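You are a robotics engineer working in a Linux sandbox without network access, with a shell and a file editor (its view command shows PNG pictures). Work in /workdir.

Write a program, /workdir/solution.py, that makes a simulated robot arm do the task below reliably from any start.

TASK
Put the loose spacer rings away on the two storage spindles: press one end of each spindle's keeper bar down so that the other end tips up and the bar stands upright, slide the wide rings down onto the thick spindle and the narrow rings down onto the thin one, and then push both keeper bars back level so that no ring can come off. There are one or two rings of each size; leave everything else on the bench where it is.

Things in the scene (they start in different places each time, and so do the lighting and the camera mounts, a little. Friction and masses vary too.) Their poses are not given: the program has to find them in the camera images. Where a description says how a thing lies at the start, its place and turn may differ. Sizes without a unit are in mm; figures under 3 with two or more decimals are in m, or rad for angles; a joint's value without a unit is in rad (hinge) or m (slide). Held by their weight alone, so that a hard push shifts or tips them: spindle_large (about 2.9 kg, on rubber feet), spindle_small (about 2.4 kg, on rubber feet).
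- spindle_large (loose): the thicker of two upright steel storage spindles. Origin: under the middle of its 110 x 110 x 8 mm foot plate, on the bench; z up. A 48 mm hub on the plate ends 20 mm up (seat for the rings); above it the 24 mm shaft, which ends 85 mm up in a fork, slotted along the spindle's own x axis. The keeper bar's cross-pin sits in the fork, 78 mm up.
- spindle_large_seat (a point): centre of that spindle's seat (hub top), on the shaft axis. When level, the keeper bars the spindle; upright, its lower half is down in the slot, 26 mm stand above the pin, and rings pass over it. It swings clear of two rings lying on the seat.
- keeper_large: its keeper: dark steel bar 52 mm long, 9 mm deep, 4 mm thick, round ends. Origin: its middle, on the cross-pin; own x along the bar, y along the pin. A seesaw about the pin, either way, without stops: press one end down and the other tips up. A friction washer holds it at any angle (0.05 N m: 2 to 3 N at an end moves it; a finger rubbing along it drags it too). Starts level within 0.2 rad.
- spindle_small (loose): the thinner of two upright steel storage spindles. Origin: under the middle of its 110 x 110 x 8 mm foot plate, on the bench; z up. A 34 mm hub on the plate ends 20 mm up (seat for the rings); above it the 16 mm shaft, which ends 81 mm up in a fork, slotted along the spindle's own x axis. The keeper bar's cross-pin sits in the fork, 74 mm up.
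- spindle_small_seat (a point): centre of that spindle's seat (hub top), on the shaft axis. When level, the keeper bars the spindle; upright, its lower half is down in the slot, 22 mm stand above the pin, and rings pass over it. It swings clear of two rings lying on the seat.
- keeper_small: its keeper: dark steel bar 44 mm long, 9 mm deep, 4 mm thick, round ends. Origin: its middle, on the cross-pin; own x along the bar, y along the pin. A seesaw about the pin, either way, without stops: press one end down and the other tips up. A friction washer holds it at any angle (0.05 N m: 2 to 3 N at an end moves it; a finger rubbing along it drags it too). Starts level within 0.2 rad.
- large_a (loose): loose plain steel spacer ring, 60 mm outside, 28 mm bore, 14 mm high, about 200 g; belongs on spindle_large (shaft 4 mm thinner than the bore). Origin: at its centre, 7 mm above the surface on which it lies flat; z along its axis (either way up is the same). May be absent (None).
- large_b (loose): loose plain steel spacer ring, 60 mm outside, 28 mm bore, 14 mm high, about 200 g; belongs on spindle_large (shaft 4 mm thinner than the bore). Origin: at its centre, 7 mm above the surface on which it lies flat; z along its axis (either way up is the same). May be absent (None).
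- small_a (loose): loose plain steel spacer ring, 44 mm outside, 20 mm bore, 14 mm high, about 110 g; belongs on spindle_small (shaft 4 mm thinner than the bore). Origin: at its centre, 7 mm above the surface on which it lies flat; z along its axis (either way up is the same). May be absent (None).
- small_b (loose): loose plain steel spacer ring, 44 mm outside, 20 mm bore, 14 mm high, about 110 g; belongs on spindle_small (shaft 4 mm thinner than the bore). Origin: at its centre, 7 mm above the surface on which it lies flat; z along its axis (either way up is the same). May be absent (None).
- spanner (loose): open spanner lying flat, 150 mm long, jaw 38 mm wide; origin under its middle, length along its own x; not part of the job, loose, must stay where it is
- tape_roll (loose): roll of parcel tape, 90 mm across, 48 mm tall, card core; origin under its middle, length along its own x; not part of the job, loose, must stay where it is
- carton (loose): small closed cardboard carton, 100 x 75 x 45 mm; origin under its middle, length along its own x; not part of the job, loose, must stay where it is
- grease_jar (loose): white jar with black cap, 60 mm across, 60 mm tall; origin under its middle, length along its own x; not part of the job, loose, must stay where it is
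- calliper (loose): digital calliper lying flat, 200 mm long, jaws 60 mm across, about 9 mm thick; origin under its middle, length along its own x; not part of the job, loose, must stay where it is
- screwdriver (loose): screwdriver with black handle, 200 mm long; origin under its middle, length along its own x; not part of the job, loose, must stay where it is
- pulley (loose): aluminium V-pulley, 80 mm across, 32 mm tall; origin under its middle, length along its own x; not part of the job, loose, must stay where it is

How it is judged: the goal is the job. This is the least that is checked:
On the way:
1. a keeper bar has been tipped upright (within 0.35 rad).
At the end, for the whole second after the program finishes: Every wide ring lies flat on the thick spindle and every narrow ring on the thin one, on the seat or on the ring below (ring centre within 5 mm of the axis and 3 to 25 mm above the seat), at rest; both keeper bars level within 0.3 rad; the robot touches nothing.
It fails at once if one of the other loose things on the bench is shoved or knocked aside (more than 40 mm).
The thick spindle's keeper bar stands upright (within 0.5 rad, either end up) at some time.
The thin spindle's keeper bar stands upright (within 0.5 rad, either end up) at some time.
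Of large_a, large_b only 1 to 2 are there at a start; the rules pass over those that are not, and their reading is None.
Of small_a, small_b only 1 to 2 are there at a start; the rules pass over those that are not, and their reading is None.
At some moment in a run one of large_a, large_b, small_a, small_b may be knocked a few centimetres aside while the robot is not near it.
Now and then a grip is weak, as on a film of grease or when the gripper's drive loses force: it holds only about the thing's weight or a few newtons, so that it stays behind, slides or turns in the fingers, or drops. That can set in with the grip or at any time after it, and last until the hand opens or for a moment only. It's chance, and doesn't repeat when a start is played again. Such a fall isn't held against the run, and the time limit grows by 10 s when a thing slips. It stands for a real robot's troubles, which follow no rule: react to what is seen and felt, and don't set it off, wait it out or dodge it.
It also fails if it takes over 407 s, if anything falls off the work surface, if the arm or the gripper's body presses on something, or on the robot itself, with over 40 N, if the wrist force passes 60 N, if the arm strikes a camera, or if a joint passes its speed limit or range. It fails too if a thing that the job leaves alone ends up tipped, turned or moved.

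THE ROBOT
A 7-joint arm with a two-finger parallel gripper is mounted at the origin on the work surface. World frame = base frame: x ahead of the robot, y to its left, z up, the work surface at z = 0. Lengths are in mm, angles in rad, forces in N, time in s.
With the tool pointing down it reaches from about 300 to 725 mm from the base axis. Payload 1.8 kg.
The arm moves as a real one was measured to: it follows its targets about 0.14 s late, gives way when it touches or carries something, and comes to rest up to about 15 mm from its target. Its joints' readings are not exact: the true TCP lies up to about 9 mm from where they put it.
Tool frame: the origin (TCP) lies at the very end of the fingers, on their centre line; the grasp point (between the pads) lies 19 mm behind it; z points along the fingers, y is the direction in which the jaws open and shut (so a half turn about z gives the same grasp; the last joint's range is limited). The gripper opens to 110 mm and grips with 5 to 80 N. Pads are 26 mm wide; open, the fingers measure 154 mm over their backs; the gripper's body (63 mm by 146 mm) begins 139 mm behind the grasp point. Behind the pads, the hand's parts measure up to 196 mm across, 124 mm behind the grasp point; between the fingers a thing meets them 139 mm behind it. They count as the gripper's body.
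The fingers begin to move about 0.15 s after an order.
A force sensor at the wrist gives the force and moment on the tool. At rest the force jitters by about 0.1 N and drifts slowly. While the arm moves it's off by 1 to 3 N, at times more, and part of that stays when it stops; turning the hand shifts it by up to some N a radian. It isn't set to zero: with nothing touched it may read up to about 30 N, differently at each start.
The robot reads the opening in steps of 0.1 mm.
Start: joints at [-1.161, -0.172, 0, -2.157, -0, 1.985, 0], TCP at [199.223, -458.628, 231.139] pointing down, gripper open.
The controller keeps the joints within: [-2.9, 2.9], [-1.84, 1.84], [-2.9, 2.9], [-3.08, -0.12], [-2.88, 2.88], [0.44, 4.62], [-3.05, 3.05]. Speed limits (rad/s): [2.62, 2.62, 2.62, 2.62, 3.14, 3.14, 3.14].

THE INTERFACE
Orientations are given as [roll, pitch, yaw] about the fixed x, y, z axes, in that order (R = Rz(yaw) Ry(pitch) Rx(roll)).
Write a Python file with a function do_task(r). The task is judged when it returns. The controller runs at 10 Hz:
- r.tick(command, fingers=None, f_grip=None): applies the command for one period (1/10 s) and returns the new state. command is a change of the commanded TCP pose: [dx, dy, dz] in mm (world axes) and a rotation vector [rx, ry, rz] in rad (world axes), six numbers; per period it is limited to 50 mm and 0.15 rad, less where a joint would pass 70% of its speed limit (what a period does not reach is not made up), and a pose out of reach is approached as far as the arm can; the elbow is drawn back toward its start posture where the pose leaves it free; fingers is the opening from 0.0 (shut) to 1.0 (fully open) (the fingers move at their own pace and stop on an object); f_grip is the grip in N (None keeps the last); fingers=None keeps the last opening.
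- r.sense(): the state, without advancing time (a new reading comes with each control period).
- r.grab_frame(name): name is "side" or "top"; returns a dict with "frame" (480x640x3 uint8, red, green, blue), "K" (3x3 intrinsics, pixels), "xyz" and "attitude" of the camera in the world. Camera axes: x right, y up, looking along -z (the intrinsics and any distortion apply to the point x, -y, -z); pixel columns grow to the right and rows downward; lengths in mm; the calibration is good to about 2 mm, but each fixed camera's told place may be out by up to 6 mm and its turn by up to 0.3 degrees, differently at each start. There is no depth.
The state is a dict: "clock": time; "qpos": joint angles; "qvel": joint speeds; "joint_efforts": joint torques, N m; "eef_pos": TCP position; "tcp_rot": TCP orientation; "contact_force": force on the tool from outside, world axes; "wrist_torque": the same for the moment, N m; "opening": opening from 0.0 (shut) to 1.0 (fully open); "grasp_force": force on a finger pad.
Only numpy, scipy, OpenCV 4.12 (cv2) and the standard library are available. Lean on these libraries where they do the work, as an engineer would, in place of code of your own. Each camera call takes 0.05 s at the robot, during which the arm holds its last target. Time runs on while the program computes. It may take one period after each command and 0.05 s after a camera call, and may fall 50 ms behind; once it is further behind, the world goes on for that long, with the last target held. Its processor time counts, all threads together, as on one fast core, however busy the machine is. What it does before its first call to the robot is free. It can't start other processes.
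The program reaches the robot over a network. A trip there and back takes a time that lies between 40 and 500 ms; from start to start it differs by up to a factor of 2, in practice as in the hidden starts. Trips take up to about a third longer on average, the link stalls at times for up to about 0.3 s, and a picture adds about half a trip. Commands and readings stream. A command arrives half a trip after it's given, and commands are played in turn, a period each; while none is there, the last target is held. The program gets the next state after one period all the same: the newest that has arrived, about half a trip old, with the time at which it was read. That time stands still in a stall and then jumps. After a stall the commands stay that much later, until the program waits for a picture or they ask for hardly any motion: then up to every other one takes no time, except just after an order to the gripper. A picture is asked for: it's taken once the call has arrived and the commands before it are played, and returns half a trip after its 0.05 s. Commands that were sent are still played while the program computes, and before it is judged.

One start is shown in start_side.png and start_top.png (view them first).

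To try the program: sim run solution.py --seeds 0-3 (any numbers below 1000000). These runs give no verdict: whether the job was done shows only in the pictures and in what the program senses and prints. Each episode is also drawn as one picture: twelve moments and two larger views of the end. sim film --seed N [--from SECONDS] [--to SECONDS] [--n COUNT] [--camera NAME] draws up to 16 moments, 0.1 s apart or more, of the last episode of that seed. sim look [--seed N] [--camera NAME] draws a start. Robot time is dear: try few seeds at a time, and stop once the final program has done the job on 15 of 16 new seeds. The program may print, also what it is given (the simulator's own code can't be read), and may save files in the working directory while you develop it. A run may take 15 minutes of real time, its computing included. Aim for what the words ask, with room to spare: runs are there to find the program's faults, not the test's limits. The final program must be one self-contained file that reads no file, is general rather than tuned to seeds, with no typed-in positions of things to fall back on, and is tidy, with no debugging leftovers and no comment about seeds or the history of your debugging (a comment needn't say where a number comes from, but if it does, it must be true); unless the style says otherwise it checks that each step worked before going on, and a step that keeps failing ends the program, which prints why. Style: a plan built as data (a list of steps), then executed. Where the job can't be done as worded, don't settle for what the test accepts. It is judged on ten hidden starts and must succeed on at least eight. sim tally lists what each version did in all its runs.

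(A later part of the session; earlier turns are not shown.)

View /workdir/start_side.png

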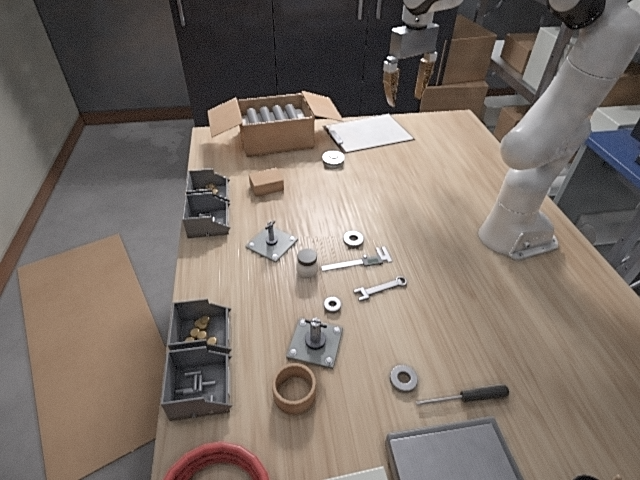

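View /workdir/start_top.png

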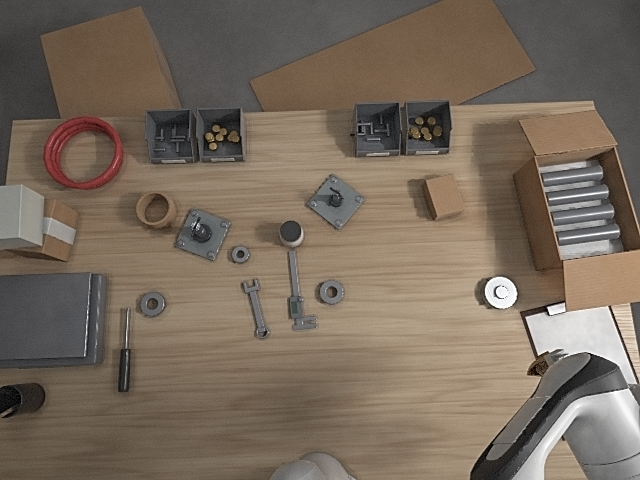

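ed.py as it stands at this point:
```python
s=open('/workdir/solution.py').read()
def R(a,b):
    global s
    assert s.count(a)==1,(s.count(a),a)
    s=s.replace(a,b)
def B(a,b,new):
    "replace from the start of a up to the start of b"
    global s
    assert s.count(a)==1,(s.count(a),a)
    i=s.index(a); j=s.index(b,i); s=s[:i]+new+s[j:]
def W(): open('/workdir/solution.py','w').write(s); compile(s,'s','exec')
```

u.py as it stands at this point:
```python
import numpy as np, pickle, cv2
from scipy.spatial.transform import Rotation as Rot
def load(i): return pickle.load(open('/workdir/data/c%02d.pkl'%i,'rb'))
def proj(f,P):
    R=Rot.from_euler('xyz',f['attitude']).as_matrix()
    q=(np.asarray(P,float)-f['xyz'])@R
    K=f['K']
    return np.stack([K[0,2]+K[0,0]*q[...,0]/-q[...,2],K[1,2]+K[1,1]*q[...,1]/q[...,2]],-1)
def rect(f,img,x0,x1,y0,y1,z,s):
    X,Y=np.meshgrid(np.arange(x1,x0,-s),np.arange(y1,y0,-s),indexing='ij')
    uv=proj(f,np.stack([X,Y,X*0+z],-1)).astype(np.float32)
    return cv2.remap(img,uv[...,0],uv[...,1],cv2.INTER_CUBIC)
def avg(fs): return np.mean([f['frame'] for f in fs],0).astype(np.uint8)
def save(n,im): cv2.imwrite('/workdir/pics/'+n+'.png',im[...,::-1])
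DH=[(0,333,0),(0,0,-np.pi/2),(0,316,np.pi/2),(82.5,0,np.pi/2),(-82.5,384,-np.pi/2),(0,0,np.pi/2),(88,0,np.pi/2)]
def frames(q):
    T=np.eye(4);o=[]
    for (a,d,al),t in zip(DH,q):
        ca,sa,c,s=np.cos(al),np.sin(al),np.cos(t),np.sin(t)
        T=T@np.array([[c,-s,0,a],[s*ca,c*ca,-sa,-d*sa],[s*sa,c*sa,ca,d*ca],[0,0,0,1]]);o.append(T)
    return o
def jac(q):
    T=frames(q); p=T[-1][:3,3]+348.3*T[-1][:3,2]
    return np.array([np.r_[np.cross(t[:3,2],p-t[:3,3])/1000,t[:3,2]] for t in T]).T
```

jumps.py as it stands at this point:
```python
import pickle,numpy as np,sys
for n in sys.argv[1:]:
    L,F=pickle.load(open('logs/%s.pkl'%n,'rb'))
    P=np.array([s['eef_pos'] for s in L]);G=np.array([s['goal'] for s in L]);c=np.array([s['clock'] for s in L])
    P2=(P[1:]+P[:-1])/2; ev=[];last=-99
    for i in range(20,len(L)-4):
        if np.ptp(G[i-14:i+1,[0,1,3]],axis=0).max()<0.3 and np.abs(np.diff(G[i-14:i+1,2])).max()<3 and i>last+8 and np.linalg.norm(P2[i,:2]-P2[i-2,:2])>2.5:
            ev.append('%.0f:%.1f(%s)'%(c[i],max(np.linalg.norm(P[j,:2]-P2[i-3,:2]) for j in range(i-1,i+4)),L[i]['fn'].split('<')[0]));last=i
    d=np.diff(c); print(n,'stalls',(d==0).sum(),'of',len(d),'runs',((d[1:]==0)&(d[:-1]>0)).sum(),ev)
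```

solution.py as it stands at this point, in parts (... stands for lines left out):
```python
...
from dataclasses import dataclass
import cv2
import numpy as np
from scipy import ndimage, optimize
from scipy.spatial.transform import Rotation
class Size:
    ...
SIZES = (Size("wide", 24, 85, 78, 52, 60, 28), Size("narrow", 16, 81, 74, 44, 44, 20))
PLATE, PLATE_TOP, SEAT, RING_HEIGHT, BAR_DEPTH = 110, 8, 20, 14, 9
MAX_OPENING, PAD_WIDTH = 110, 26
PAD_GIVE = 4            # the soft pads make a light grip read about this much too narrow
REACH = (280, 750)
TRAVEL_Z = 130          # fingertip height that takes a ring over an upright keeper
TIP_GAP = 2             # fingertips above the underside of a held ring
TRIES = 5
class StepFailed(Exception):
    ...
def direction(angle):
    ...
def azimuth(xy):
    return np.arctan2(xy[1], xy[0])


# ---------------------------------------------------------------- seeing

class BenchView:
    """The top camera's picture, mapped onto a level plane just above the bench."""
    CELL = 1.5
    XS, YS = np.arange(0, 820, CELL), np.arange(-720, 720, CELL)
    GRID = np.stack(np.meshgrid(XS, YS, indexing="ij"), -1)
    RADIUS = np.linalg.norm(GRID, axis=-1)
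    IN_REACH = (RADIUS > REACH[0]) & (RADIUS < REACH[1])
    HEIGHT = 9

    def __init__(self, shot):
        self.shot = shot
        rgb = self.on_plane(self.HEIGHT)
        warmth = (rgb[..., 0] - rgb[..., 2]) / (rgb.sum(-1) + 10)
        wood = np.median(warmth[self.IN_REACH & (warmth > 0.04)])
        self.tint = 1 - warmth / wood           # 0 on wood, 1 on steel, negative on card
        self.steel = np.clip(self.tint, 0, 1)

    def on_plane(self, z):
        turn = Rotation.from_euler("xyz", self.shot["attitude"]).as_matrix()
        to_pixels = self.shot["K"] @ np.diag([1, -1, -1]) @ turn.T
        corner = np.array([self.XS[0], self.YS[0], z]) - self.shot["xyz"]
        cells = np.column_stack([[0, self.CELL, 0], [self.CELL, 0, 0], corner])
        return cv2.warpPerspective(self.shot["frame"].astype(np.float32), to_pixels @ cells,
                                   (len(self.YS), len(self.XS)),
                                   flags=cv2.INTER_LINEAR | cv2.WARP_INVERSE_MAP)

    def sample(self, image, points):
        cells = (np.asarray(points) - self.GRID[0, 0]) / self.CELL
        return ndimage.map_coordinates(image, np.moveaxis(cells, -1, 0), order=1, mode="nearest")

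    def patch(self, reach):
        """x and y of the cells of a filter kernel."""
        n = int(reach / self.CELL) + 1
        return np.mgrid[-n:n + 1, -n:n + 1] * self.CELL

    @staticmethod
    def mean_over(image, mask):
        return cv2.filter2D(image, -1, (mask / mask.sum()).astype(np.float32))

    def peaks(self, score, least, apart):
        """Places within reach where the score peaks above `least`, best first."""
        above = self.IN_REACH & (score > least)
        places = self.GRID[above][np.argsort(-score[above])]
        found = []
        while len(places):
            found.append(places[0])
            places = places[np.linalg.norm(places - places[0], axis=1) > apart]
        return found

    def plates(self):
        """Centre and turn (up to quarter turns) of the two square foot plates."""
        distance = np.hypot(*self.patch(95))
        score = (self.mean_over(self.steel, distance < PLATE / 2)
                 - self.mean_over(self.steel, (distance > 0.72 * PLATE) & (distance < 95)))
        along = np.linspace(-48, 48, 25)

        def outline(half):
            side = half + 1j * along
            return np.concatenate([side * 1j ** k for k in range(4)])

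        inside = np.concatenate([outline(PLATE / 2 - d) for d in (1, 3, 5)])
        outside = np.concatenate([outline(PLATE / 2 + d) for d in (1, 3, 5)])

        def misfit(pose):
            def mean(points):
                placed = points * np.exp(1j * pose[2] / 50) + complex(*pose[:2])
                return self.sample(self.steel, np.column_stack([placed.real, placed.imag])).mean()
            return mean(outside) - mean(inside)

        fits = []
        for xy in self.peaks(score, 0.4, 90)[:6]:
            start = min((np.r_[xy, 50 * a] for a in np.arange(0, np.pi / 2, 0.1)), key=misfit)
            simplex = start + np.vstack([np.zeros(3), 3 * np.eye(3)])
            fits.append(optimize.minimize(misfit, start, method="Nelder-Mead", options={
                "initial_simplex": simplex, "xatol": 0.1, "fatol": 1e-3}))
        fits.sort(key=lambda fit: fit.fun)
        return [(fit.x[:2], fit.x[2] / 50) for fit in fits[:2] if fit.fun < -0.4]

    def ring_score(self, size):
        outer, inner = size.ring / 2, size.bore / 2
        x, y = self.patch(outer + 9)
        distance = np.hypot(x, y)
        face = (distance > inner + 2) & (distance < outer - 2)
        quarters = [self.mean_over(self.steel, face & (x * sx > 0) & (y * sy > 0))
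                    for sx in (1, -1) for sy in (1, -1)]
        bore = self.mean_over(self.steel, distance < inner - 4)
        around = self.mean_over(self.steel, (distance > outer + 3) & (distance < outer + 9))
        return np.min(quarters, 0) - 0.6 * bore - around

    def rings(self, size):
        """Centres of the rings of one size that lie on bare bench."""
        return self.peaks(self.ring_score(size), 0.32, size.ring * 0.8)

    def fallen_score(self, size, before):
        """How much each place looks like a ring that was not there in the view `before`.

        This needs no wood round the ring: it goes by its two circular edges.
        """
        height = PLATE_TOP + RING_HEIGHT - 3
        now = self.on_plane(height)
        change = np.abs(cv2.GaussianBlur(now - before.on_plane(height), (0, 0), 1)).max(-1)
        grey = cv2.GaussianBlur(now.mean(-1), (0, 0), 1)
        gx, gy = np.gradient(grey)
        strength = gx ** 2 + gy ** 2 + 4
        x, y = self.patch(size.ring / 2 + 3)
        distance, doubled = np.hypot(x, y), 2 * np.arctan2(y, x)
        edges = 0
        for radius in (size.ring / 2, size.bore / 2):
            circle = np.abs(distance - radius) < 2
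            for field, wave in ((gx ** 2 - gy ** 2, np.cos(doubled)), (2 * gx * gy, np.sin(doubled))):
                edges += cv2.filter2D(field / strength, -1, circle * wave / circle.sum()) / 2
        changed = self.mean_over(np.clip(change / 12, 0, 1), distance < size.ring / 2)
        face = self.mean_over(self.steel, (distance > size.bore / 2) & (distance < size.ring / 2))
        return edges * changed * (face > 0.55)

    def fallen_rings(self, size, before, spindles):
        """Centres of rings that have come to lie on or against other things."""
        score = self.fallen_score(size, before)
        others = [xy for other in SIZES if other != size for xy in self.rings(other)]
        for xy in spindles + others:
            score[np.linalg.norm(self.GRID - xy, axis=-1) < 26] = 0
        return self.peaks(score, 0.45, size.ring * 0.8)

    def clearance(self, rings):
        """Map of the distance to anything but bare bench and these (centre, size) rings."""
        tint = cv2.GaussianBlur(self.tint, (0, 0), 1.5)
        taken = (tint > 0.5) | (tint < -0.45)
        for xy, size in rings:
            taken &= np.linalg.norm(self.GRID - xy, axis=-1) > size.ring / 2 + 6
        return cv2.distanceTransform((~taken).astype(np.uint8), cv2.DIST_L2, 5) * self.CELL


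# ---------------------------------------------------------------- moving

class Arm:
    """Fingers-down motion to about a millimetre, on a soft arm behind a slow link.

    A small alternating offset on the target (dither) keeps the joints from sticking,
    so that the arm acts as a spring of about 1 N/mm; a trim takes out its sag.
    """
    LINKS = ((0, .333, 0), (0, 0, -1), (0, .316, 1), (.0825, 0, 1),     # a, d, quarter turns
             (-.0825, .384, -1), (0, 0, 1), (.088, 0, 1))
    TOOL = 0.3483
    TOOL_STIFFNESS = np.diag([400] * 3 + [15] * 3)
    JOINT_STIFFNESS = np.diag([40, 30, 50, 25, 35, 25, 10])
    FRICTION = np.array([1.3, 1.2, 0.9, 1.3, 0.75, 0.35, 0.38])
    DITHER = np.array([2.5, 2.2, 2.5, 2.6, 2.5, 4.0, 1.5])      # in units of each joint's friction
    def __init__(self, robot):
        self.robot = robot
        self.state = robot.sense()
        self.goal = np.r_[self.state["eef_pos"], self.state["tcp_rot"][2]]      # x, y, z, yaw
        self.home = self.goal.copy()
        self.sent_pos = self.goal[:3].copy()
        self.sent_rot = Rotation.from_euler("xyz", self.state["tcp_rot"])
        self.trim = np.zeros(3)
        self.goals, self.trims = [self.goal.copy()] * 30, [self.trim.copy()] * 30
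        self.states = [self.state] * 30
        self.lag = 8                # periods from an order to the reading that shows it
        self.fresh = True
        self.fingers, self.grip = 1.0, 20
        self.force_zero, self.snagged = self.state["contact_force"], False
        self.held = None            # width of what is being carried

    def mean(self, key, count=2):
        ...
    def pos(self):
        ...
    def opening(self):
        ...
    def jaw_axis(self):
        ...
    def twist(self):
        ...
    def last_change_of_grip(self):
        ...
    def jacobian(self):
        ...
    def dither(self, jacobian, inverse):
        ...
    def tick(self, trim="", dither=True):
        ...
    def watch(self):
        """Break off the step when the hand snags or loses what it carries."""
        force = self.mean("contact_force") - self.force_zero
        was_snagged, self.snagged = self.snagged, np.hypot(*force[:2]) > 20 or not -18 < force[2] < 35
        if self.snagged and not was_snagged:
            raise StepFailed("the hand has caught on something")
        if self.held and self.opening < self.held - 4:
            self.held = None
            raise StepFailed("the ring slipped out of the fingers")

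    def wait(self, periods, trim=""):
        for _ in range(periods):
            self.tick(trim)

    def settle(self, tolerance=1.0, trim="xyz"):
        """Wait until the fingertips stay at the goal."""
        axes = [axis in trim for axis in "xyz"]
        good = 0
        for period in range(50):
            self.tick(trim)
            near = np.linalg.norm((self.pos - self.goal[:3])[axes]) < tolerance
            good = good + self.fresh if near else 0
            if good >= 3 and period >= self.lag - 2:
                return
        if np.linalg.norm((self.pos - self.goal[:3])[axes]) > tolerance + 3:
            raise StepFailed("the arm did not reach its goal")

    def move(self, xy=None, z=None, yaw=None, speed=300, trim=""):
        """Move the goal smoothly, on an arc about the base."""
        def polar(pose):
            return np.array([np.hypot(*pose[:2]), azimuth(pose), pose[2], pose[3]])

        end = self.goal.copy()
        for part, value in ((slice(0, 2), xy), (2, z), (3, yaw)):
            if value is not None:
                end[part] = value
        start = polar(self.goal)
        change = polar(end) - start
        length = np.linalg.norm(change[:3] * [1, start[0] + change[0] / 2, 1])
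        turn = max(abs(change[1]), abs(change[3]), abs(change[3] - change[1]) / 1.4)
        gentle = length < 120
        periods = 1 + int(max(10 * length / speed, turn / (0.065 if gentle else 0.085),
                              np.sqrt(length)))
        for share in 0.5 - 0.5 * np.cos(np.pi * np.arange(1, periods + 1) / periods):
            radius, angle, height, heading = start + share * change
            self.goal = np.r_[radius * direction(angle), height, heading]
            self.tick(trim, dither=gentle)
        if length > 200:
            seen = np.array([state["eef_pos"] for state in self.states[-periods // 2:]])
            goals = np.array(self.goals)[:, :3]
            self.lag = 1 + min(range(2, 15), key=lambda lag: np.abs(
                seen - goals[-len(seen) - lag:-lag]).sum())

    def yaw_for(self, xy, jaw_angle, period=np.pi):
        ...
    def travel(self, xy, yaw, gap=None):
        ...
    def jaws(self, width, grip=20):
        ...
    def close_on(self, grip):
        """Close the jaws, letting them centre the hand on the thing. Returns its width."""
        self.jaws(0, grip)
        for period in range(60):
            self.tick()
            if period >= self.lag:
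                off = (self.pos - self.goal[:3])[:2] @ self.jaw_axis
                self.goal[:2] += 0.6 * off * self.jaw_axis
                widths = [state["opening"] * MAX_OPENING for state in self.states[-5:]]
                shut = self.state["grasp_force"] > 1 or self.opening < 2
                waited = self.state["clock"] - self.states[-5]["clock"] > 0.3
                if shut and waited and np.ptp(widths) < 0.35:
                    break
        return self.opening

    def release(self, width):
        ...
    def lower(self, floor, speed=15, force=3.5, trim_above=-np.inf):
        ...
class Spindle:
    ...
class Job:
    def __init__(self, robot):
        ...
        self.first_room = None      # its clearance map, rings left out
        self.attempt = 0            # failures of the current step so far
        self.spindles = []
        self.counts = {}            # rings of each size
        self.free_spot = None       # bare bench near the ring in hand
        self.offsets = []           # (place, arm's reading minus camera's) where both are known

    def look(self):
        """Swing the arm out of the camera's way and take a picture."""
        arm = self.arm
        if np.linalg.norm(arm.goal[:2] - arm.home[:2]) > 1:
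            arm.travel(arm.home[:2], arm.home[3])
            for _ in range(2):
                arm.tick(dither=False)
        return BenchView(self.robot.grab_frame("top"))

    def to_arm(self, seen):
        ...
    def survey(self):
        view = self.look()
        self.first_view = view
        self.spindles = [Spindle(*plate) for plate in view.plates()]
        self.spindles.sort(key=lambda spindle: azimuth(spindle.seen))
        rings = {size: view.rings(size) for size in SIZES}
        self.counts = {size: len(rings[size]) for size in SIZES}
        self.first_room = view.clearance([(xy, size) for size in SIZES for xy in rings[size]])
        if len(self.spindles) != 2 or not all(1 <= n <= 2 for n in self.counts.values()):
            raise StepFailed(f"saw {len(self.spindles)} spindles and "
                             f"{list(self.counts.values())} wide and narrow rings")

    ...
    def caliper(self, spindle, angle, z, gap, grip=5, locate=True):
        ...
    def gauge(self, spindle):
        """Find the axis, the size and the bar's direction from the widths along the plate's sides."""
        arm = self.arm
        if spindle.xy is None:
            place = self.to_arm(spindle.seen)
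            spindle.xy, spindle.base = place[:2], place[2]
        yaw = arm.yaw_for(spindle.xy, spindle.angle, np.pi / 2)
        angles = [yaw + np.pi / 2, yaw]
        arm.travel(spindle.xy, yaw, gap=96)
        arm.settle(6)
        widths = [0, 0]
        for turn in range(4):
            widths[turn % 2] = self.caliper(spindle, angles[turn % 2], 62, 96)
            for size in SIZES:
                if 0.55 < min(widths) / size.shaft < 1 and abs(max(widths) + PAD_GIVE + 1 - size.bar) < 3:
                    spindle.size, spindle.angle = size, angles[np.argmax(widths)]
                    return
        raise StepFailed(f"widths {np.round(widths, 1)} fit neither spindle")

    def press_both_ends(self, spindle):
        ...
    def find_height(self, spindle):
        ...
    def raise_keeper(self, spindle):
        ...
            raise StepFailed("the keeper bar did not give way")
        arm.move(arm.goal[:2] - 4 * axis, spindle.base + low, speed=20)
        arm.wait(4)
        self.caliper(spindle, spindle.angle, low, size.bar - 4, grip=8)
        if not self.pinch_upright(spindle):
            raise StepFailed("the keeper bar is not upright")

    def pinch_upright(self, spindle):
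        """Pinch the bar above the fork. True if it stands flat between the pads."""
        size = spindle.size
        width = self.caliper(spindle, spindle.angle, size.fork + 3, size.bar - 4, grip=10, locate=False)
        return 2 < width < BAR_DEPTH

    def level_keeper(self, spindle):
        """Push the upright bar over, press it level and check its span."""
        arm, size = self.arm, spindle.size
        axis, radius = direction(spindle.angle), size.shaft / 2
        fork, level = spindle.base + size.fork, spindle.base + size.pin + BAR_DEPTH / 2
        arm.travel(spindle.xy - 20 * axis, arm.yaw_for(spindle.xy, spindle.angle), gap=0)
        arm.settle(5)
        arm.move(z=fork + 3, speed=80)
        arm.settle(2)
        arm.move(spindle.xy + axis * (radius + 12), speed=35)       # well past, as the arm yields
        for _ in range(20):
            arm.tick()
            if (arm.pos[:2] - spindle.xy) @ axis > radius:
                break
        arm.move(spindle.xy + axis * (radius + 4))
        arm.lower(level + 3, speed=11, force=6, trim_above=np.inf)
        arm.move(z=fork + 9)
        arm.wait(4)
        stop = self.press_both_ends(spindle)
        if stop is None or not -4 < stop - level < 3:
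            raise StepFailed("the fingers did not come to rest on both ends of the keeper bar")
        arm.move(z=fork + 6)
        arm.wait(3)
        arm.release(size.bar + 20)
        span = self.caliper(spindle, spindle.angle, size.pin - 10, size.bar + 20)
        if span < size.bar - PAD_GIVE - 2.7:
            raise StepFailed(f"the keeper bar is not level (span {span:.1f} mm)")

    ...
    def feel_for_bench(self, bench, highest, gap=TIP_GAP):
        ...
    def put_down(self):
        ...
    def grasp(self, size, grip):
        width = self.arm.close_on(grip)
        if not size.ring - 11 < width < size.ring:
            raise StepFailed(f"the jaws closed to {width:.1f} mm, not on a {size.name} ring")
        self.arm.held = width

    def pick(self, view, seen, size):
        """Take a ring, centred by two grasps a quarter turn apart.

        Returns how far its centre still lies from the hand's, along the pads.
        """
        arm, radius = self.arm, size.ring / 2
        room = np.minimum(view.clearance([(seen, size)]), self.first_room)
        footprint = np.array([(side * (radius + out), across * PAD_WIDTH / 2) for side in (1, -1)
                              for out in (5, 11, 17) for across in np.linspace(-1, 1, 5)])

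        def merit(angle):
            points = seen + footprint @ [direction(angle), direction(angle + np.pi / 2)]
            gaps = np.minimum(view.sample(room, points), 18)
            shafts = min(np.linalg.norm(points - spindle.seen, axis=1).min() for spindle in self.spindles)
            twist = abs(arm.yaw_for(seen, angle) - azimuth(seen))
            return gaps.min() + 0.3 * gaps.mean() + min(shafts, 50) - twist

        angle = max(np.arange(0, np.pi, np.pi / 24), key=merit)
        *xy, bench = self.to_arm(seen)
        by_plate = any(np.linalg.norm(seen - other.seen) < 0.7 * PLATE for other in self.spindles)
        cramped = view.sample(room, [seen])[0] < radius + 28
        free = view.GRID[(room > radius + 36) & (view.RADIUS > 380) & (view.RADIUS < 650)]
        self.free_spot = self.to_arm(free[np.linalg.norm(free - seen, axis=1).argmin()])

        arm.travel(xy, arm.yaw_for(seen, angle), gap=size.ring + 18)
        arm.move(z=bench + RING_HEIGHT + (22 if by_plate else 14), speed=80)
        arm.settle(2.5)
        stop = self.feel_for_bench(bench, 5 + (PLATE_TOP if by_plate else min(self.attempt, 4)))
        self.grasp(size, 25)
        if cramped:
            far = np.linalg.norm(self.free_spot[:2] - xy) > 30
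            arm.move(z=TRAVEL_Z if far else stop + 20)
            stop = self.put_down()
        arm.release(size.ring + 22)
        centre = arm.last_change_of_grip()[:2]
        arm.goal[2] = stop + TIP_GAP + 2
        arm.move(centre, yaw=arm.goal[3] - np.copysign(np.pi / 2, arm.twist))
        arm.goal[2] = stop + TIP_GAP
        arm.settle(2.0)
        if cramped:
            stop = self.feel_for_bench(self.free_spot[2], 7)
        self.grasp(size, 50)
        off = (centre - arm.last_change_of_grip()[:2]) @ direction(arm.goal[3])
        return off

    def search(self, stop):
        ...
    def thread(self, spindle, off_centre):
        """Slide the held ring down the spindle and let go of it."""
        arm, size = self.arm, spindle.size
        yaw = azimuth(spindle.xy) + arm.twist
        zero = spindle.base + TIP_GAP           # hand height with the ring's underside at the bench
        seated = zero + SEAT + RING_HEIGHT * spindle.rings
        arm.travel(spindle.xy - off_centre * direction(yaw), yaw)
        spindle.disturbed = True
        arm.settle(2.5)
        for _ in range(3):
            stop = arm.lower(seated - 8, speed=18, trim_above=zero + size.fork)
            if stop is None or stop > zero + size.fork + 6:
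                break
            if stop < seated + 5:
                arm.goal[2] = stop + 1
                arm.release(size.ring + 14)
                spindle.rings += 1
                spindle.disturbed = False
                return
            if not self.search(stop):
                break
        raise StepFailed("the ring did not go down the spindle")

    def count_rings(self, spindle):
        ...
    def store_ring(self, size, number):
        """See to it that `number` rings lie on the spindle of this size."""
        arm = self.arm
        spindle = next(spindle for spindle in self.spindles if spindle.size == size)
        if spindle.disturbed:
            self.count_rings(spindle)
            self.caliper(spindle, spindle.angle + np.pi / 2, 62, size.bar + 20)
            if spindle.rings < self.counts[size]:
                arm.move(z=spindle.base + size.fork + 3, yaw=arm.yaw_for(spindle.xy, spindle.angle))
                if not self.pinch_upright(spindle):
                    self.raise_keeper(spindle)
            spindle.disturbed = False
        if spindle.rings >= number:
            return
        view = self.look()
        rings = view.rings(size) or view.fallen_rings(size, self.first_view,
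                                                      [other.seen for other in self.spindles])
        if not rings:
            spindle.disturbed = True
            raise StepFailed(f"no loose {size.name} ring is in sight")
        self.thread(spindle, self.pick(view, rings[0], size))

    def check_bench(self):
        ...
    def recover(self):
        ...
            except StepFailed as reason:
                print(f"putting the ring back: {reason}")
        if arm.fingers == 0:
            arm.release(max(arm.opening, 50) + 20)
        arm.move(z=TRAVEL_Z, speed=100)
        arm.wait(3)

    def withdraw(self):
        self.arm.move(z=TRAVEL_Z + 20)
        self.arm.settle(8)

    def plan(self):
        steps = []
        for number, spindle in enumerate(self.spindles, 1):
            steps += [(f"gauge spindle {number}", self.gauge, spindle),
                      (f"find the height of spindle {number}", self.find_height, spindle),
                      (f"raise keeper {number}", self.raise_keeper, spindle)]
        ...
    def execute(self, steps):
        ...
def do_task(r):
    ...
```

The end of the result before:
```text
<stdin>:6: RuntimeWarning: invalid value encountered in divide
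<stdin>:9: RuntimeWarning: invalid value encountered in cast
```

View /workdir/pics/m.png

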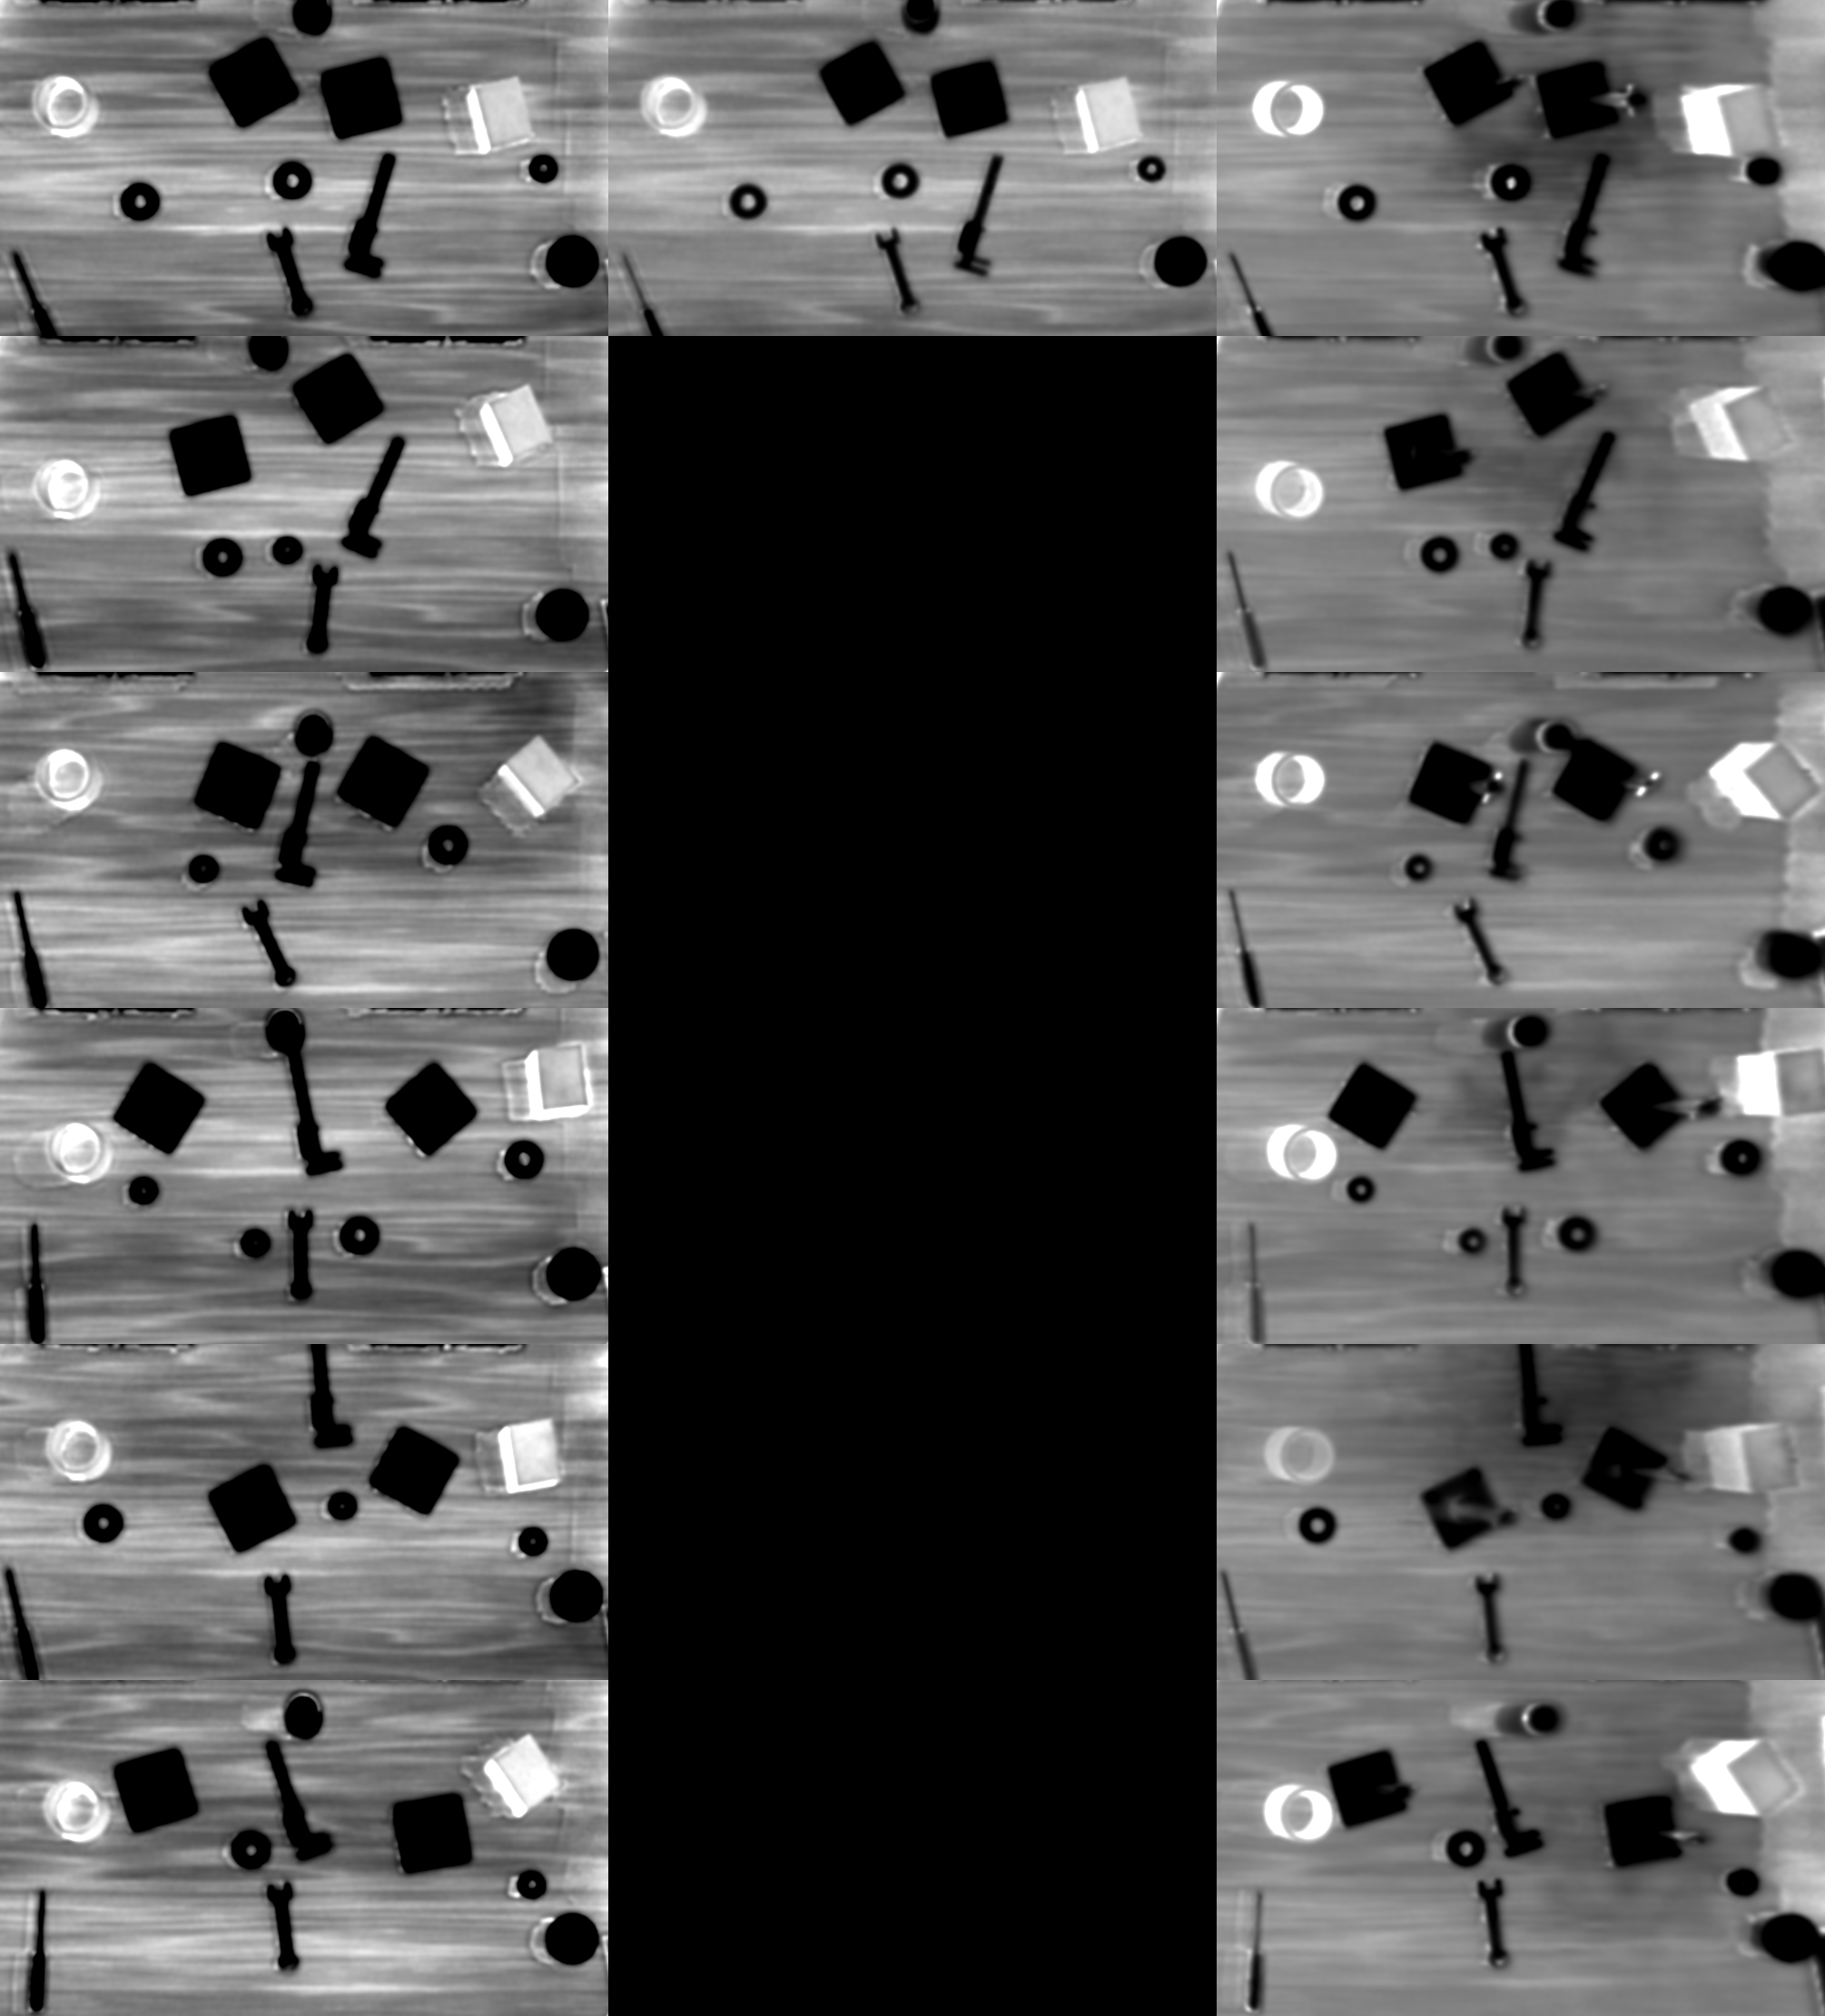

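```bash
cd /workdir; python3 - <<'E'
from ed import *
B("    def clearance(","\n\n# ---------------------------------------------------------------- moving",'''    def opened(self, mask, radius):
        """The parts of a mask into which a disc of this radius fits."""
        disc = np.hypot(*self.patch(radius)) <= radius
        return cv2.morphologyEx(mask.astype(np.uint8), cv2.MORPH_OPEN, disc.astype(np.uint8)) > 0

    def card(self):
        """Mask of the brown things: warmer than the wood, and not long streaks like its grain."""
        warm = cv2.GaussianBlur(-self.tint, (0, 0), 2)
        along_grain = np.ones((1, int(200 / self.CELL)), np.uint8)
        filled = np.where(self.tint > 0.3, np.float32(0.2), warm)
        grain = np.maximum(cv2.morphologyEx(filled, cv2.MORPH_OPEN, along_grain), 0)
        blobs = self.opened(ndimage.binary_fill_holes(warm - grain > 0.1), 16)
        return ndimage.binary_propagation(blobs & (warm > 0.3), mask=blobs)

    def clearance(self, rings, plates):
        """Map of the room for the fingers, with these (centre, size) rings left out.

        The fingers thicken upwards, so tall things count as nearer than they are.
        """
        steel = cv2.GaussianBlur(self.tint, (0, 0), 1.5) > 0.45
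        for xy, size in rings:
            steel &= np.linalg.norm(self.GRID - xy, axis=-1) > size.ring / 2 + 6
        bulky = steel.copy()
        for xy in plates:
            bulky &= np.linalg.norm(self.GRID - xy, axis=-1) > 0.72 * PLATE
        tall = self.opened(bulky, 22) | self.card()
        low, high = (cv2.distanceTransform((~mask).astype(np.uint8), cv2.DIST_L2, 5) * self.CELL
                     for mask in (steel, tall))
        return np.minimum(low, high - 16)
''')
R("view.clearance([(seen, size)])","view.clearance([(seen, size)], self.plates)")
R("""        self.first_room = view.clearance([(xy, size) for size in SIZES for xy in rings[size]])
""","""        self.first_room = view.clearance([(xy, size) for size in SIZES for xy in rings[size]],
                                         self.plates)
""")
R("""    def look(self):""","""    @property
    def plates(self):
        return [spindle.seen for spindle in self.spindles]

    def look(self):""")
R("""self.first_view,
                                                      [other.seen for other in self.spindles])""","self.first_view, self.plates)")
R("def fallen_rings(self, size, before, spindles)","def fallen_rings(self, size, before, plates)")
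R("in spindles + others","in plates + others")
R("min(np.linalg.norm(points - spindle.seen, axis=1).min() for spindle in self.spindles)","min(np.linalg.norm(points - plate, axis=1).min() for plate in self.plates)")
R("any(np.linalg.norm(seen - other.seen) < 0.7 * PLATE for other in self.spindles)","any(np.linalg.norm(seen - plate) < 0.7 * PLATE for plate in self.plates)")
# slip test, closing, threading
R("self.opening < self.held - 4:","self.opening < self.held - 13:")
R("self.arm.held = width","self.arm.held = size.ring")
R("""        self.jaws(0, grip)
        for period""","""        start = self.opening
        self.jaws(0, grip)
        for period""")
R("""shut = self.state["grasp_force"] > 1 or self.opening < 2""","""shut = self.opening < start - 2 and (self.state["grasp_force"] > 1 or self.opening < 2)""")
B("            if stop is None or stop > zero + size.fork + 6:","        raise StepFailed(\"the ring did not go down",'''            if stop is None or stop < seated + RING_HEIGHT:
                arm.goal[2] += 2
                arm.release(size.ring + 14)
                if stop is None or abs(stop - seated) > 5:
                    raise StepFailed("the ring came to rest at an unexpected height")
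                spindle.rings += 1
                spindle.disturbed = False
                return
            if stop > zero + size.fork + 6 or not self.search(stop):
                break
''')
R("not -4 < stop - level < 3","not -5.5 < stop - level < 3")
R("angles[turn % 2], 62, 96)","angles[turn % 2], 64, 96)")
R("""        off = (centre - arm.last_change_of_grip()[:2]) @ direction(arm.goal[3])
        return off
""","""        return (centre - arm.last_change_of_grip()[:2]) @ direction(arm.goal[3])
""")
R("            stop = self.feel_for_bench(self.free_spot[2], 7)","            self.feel_for_bench(self.free_spot[2], 7)")
# tidy the motion layer
R('''    def wait(self, periods, trim=""):
        for _ in range(periods):
            self.tick(trim)''','''    def wait(self, periods):
        for _ in range(periods):
            self.tick()''')
B("    def settle(","    def move(",'''    def settle(self, tolerance):
        """Wait until the fingertips stay at the goal."""
        good = 0
        for period in range(50):
            self.tick("xyz")
            error = np.linalg.norm(self.pos - self.goal[:3])
            good = good + self.fresh if error < tolerance else 0
            if good >= 3 and period >= self.lag - 2:
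                return
        if error > tolerance + 3:
            raise StepFailed("the arm did not reach its goal")

''')
R(', speed=300, trim=""):',', speed=300):')
R("self.tick(trim, dither=gentle)","self.tick(dither=gentle)")
R("motion to about a millimetre,","motion to about 2 mm,")
R("acts as a spring of about 1 N/mm;","acts as a soft spring;")
R("    LINKS = (","    # The arm's geometry, stiffness and joint friction, in SI units.\n    LINKS = (")
R("        if length > 200:\n","        if length > 200:            # a long move shows how late the readings are\n")
R("        self.fresh = True\n","        self.fresh = True           # False while the link is stalled\n")
B("    def withdraw(","    def plan(",'''    def withdraw(self):
        self.arm.travel(self.arm.home[:2], self.arm.home[3])
        self.arm.settle(10)

''')
R("""        view = self.look()
        self.first_view = view
""","""        \"\"\"Find the spindles and count the rings.\"\"\"
        view = self.first_view = self.look()
""")
R('''    def pinch_upright(''','''    def pinch_upright(''')
W()
E
python3 - <<'E'
from u import *
import solution as S,time,glob
ims=[]
fr=[load(i)['top'][0] for i in (2,3,6,7,11,4)]+[pickle.load(open('logs/%s.pkl'%n,'rb'))[1][1][2] for n in ('310472','325171','322039','301250','327690','287680')]
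for f in fr:
    v=S.BenchView(f); t=time.time(); room=v.clearance([(p,z) for z in S.SIZES for p in v.rings(z)],[p for p,a in v.plates()]); t=time.time(); c=v.card(); print(round(time.time()-t,2),end=' ')
    im=v.on_plane(9).clip(0,255).astype(np.uint8)
    im[c,0]=255; im[(room>0)&(room<2.5)]=(0,255,0)
    ims.append(im[170:540,130:800][::-1,::-1])
save('m',np.vstack([np.hstack(ims[i:i+3]) for i in range(0,12,3)]))
E
```

View /workdir/pics/m.png

```text
0.04 0.05 0.04 0.06 0.06 0.06 0.05 0.03 0.04 0.03 0.04 0.04
```

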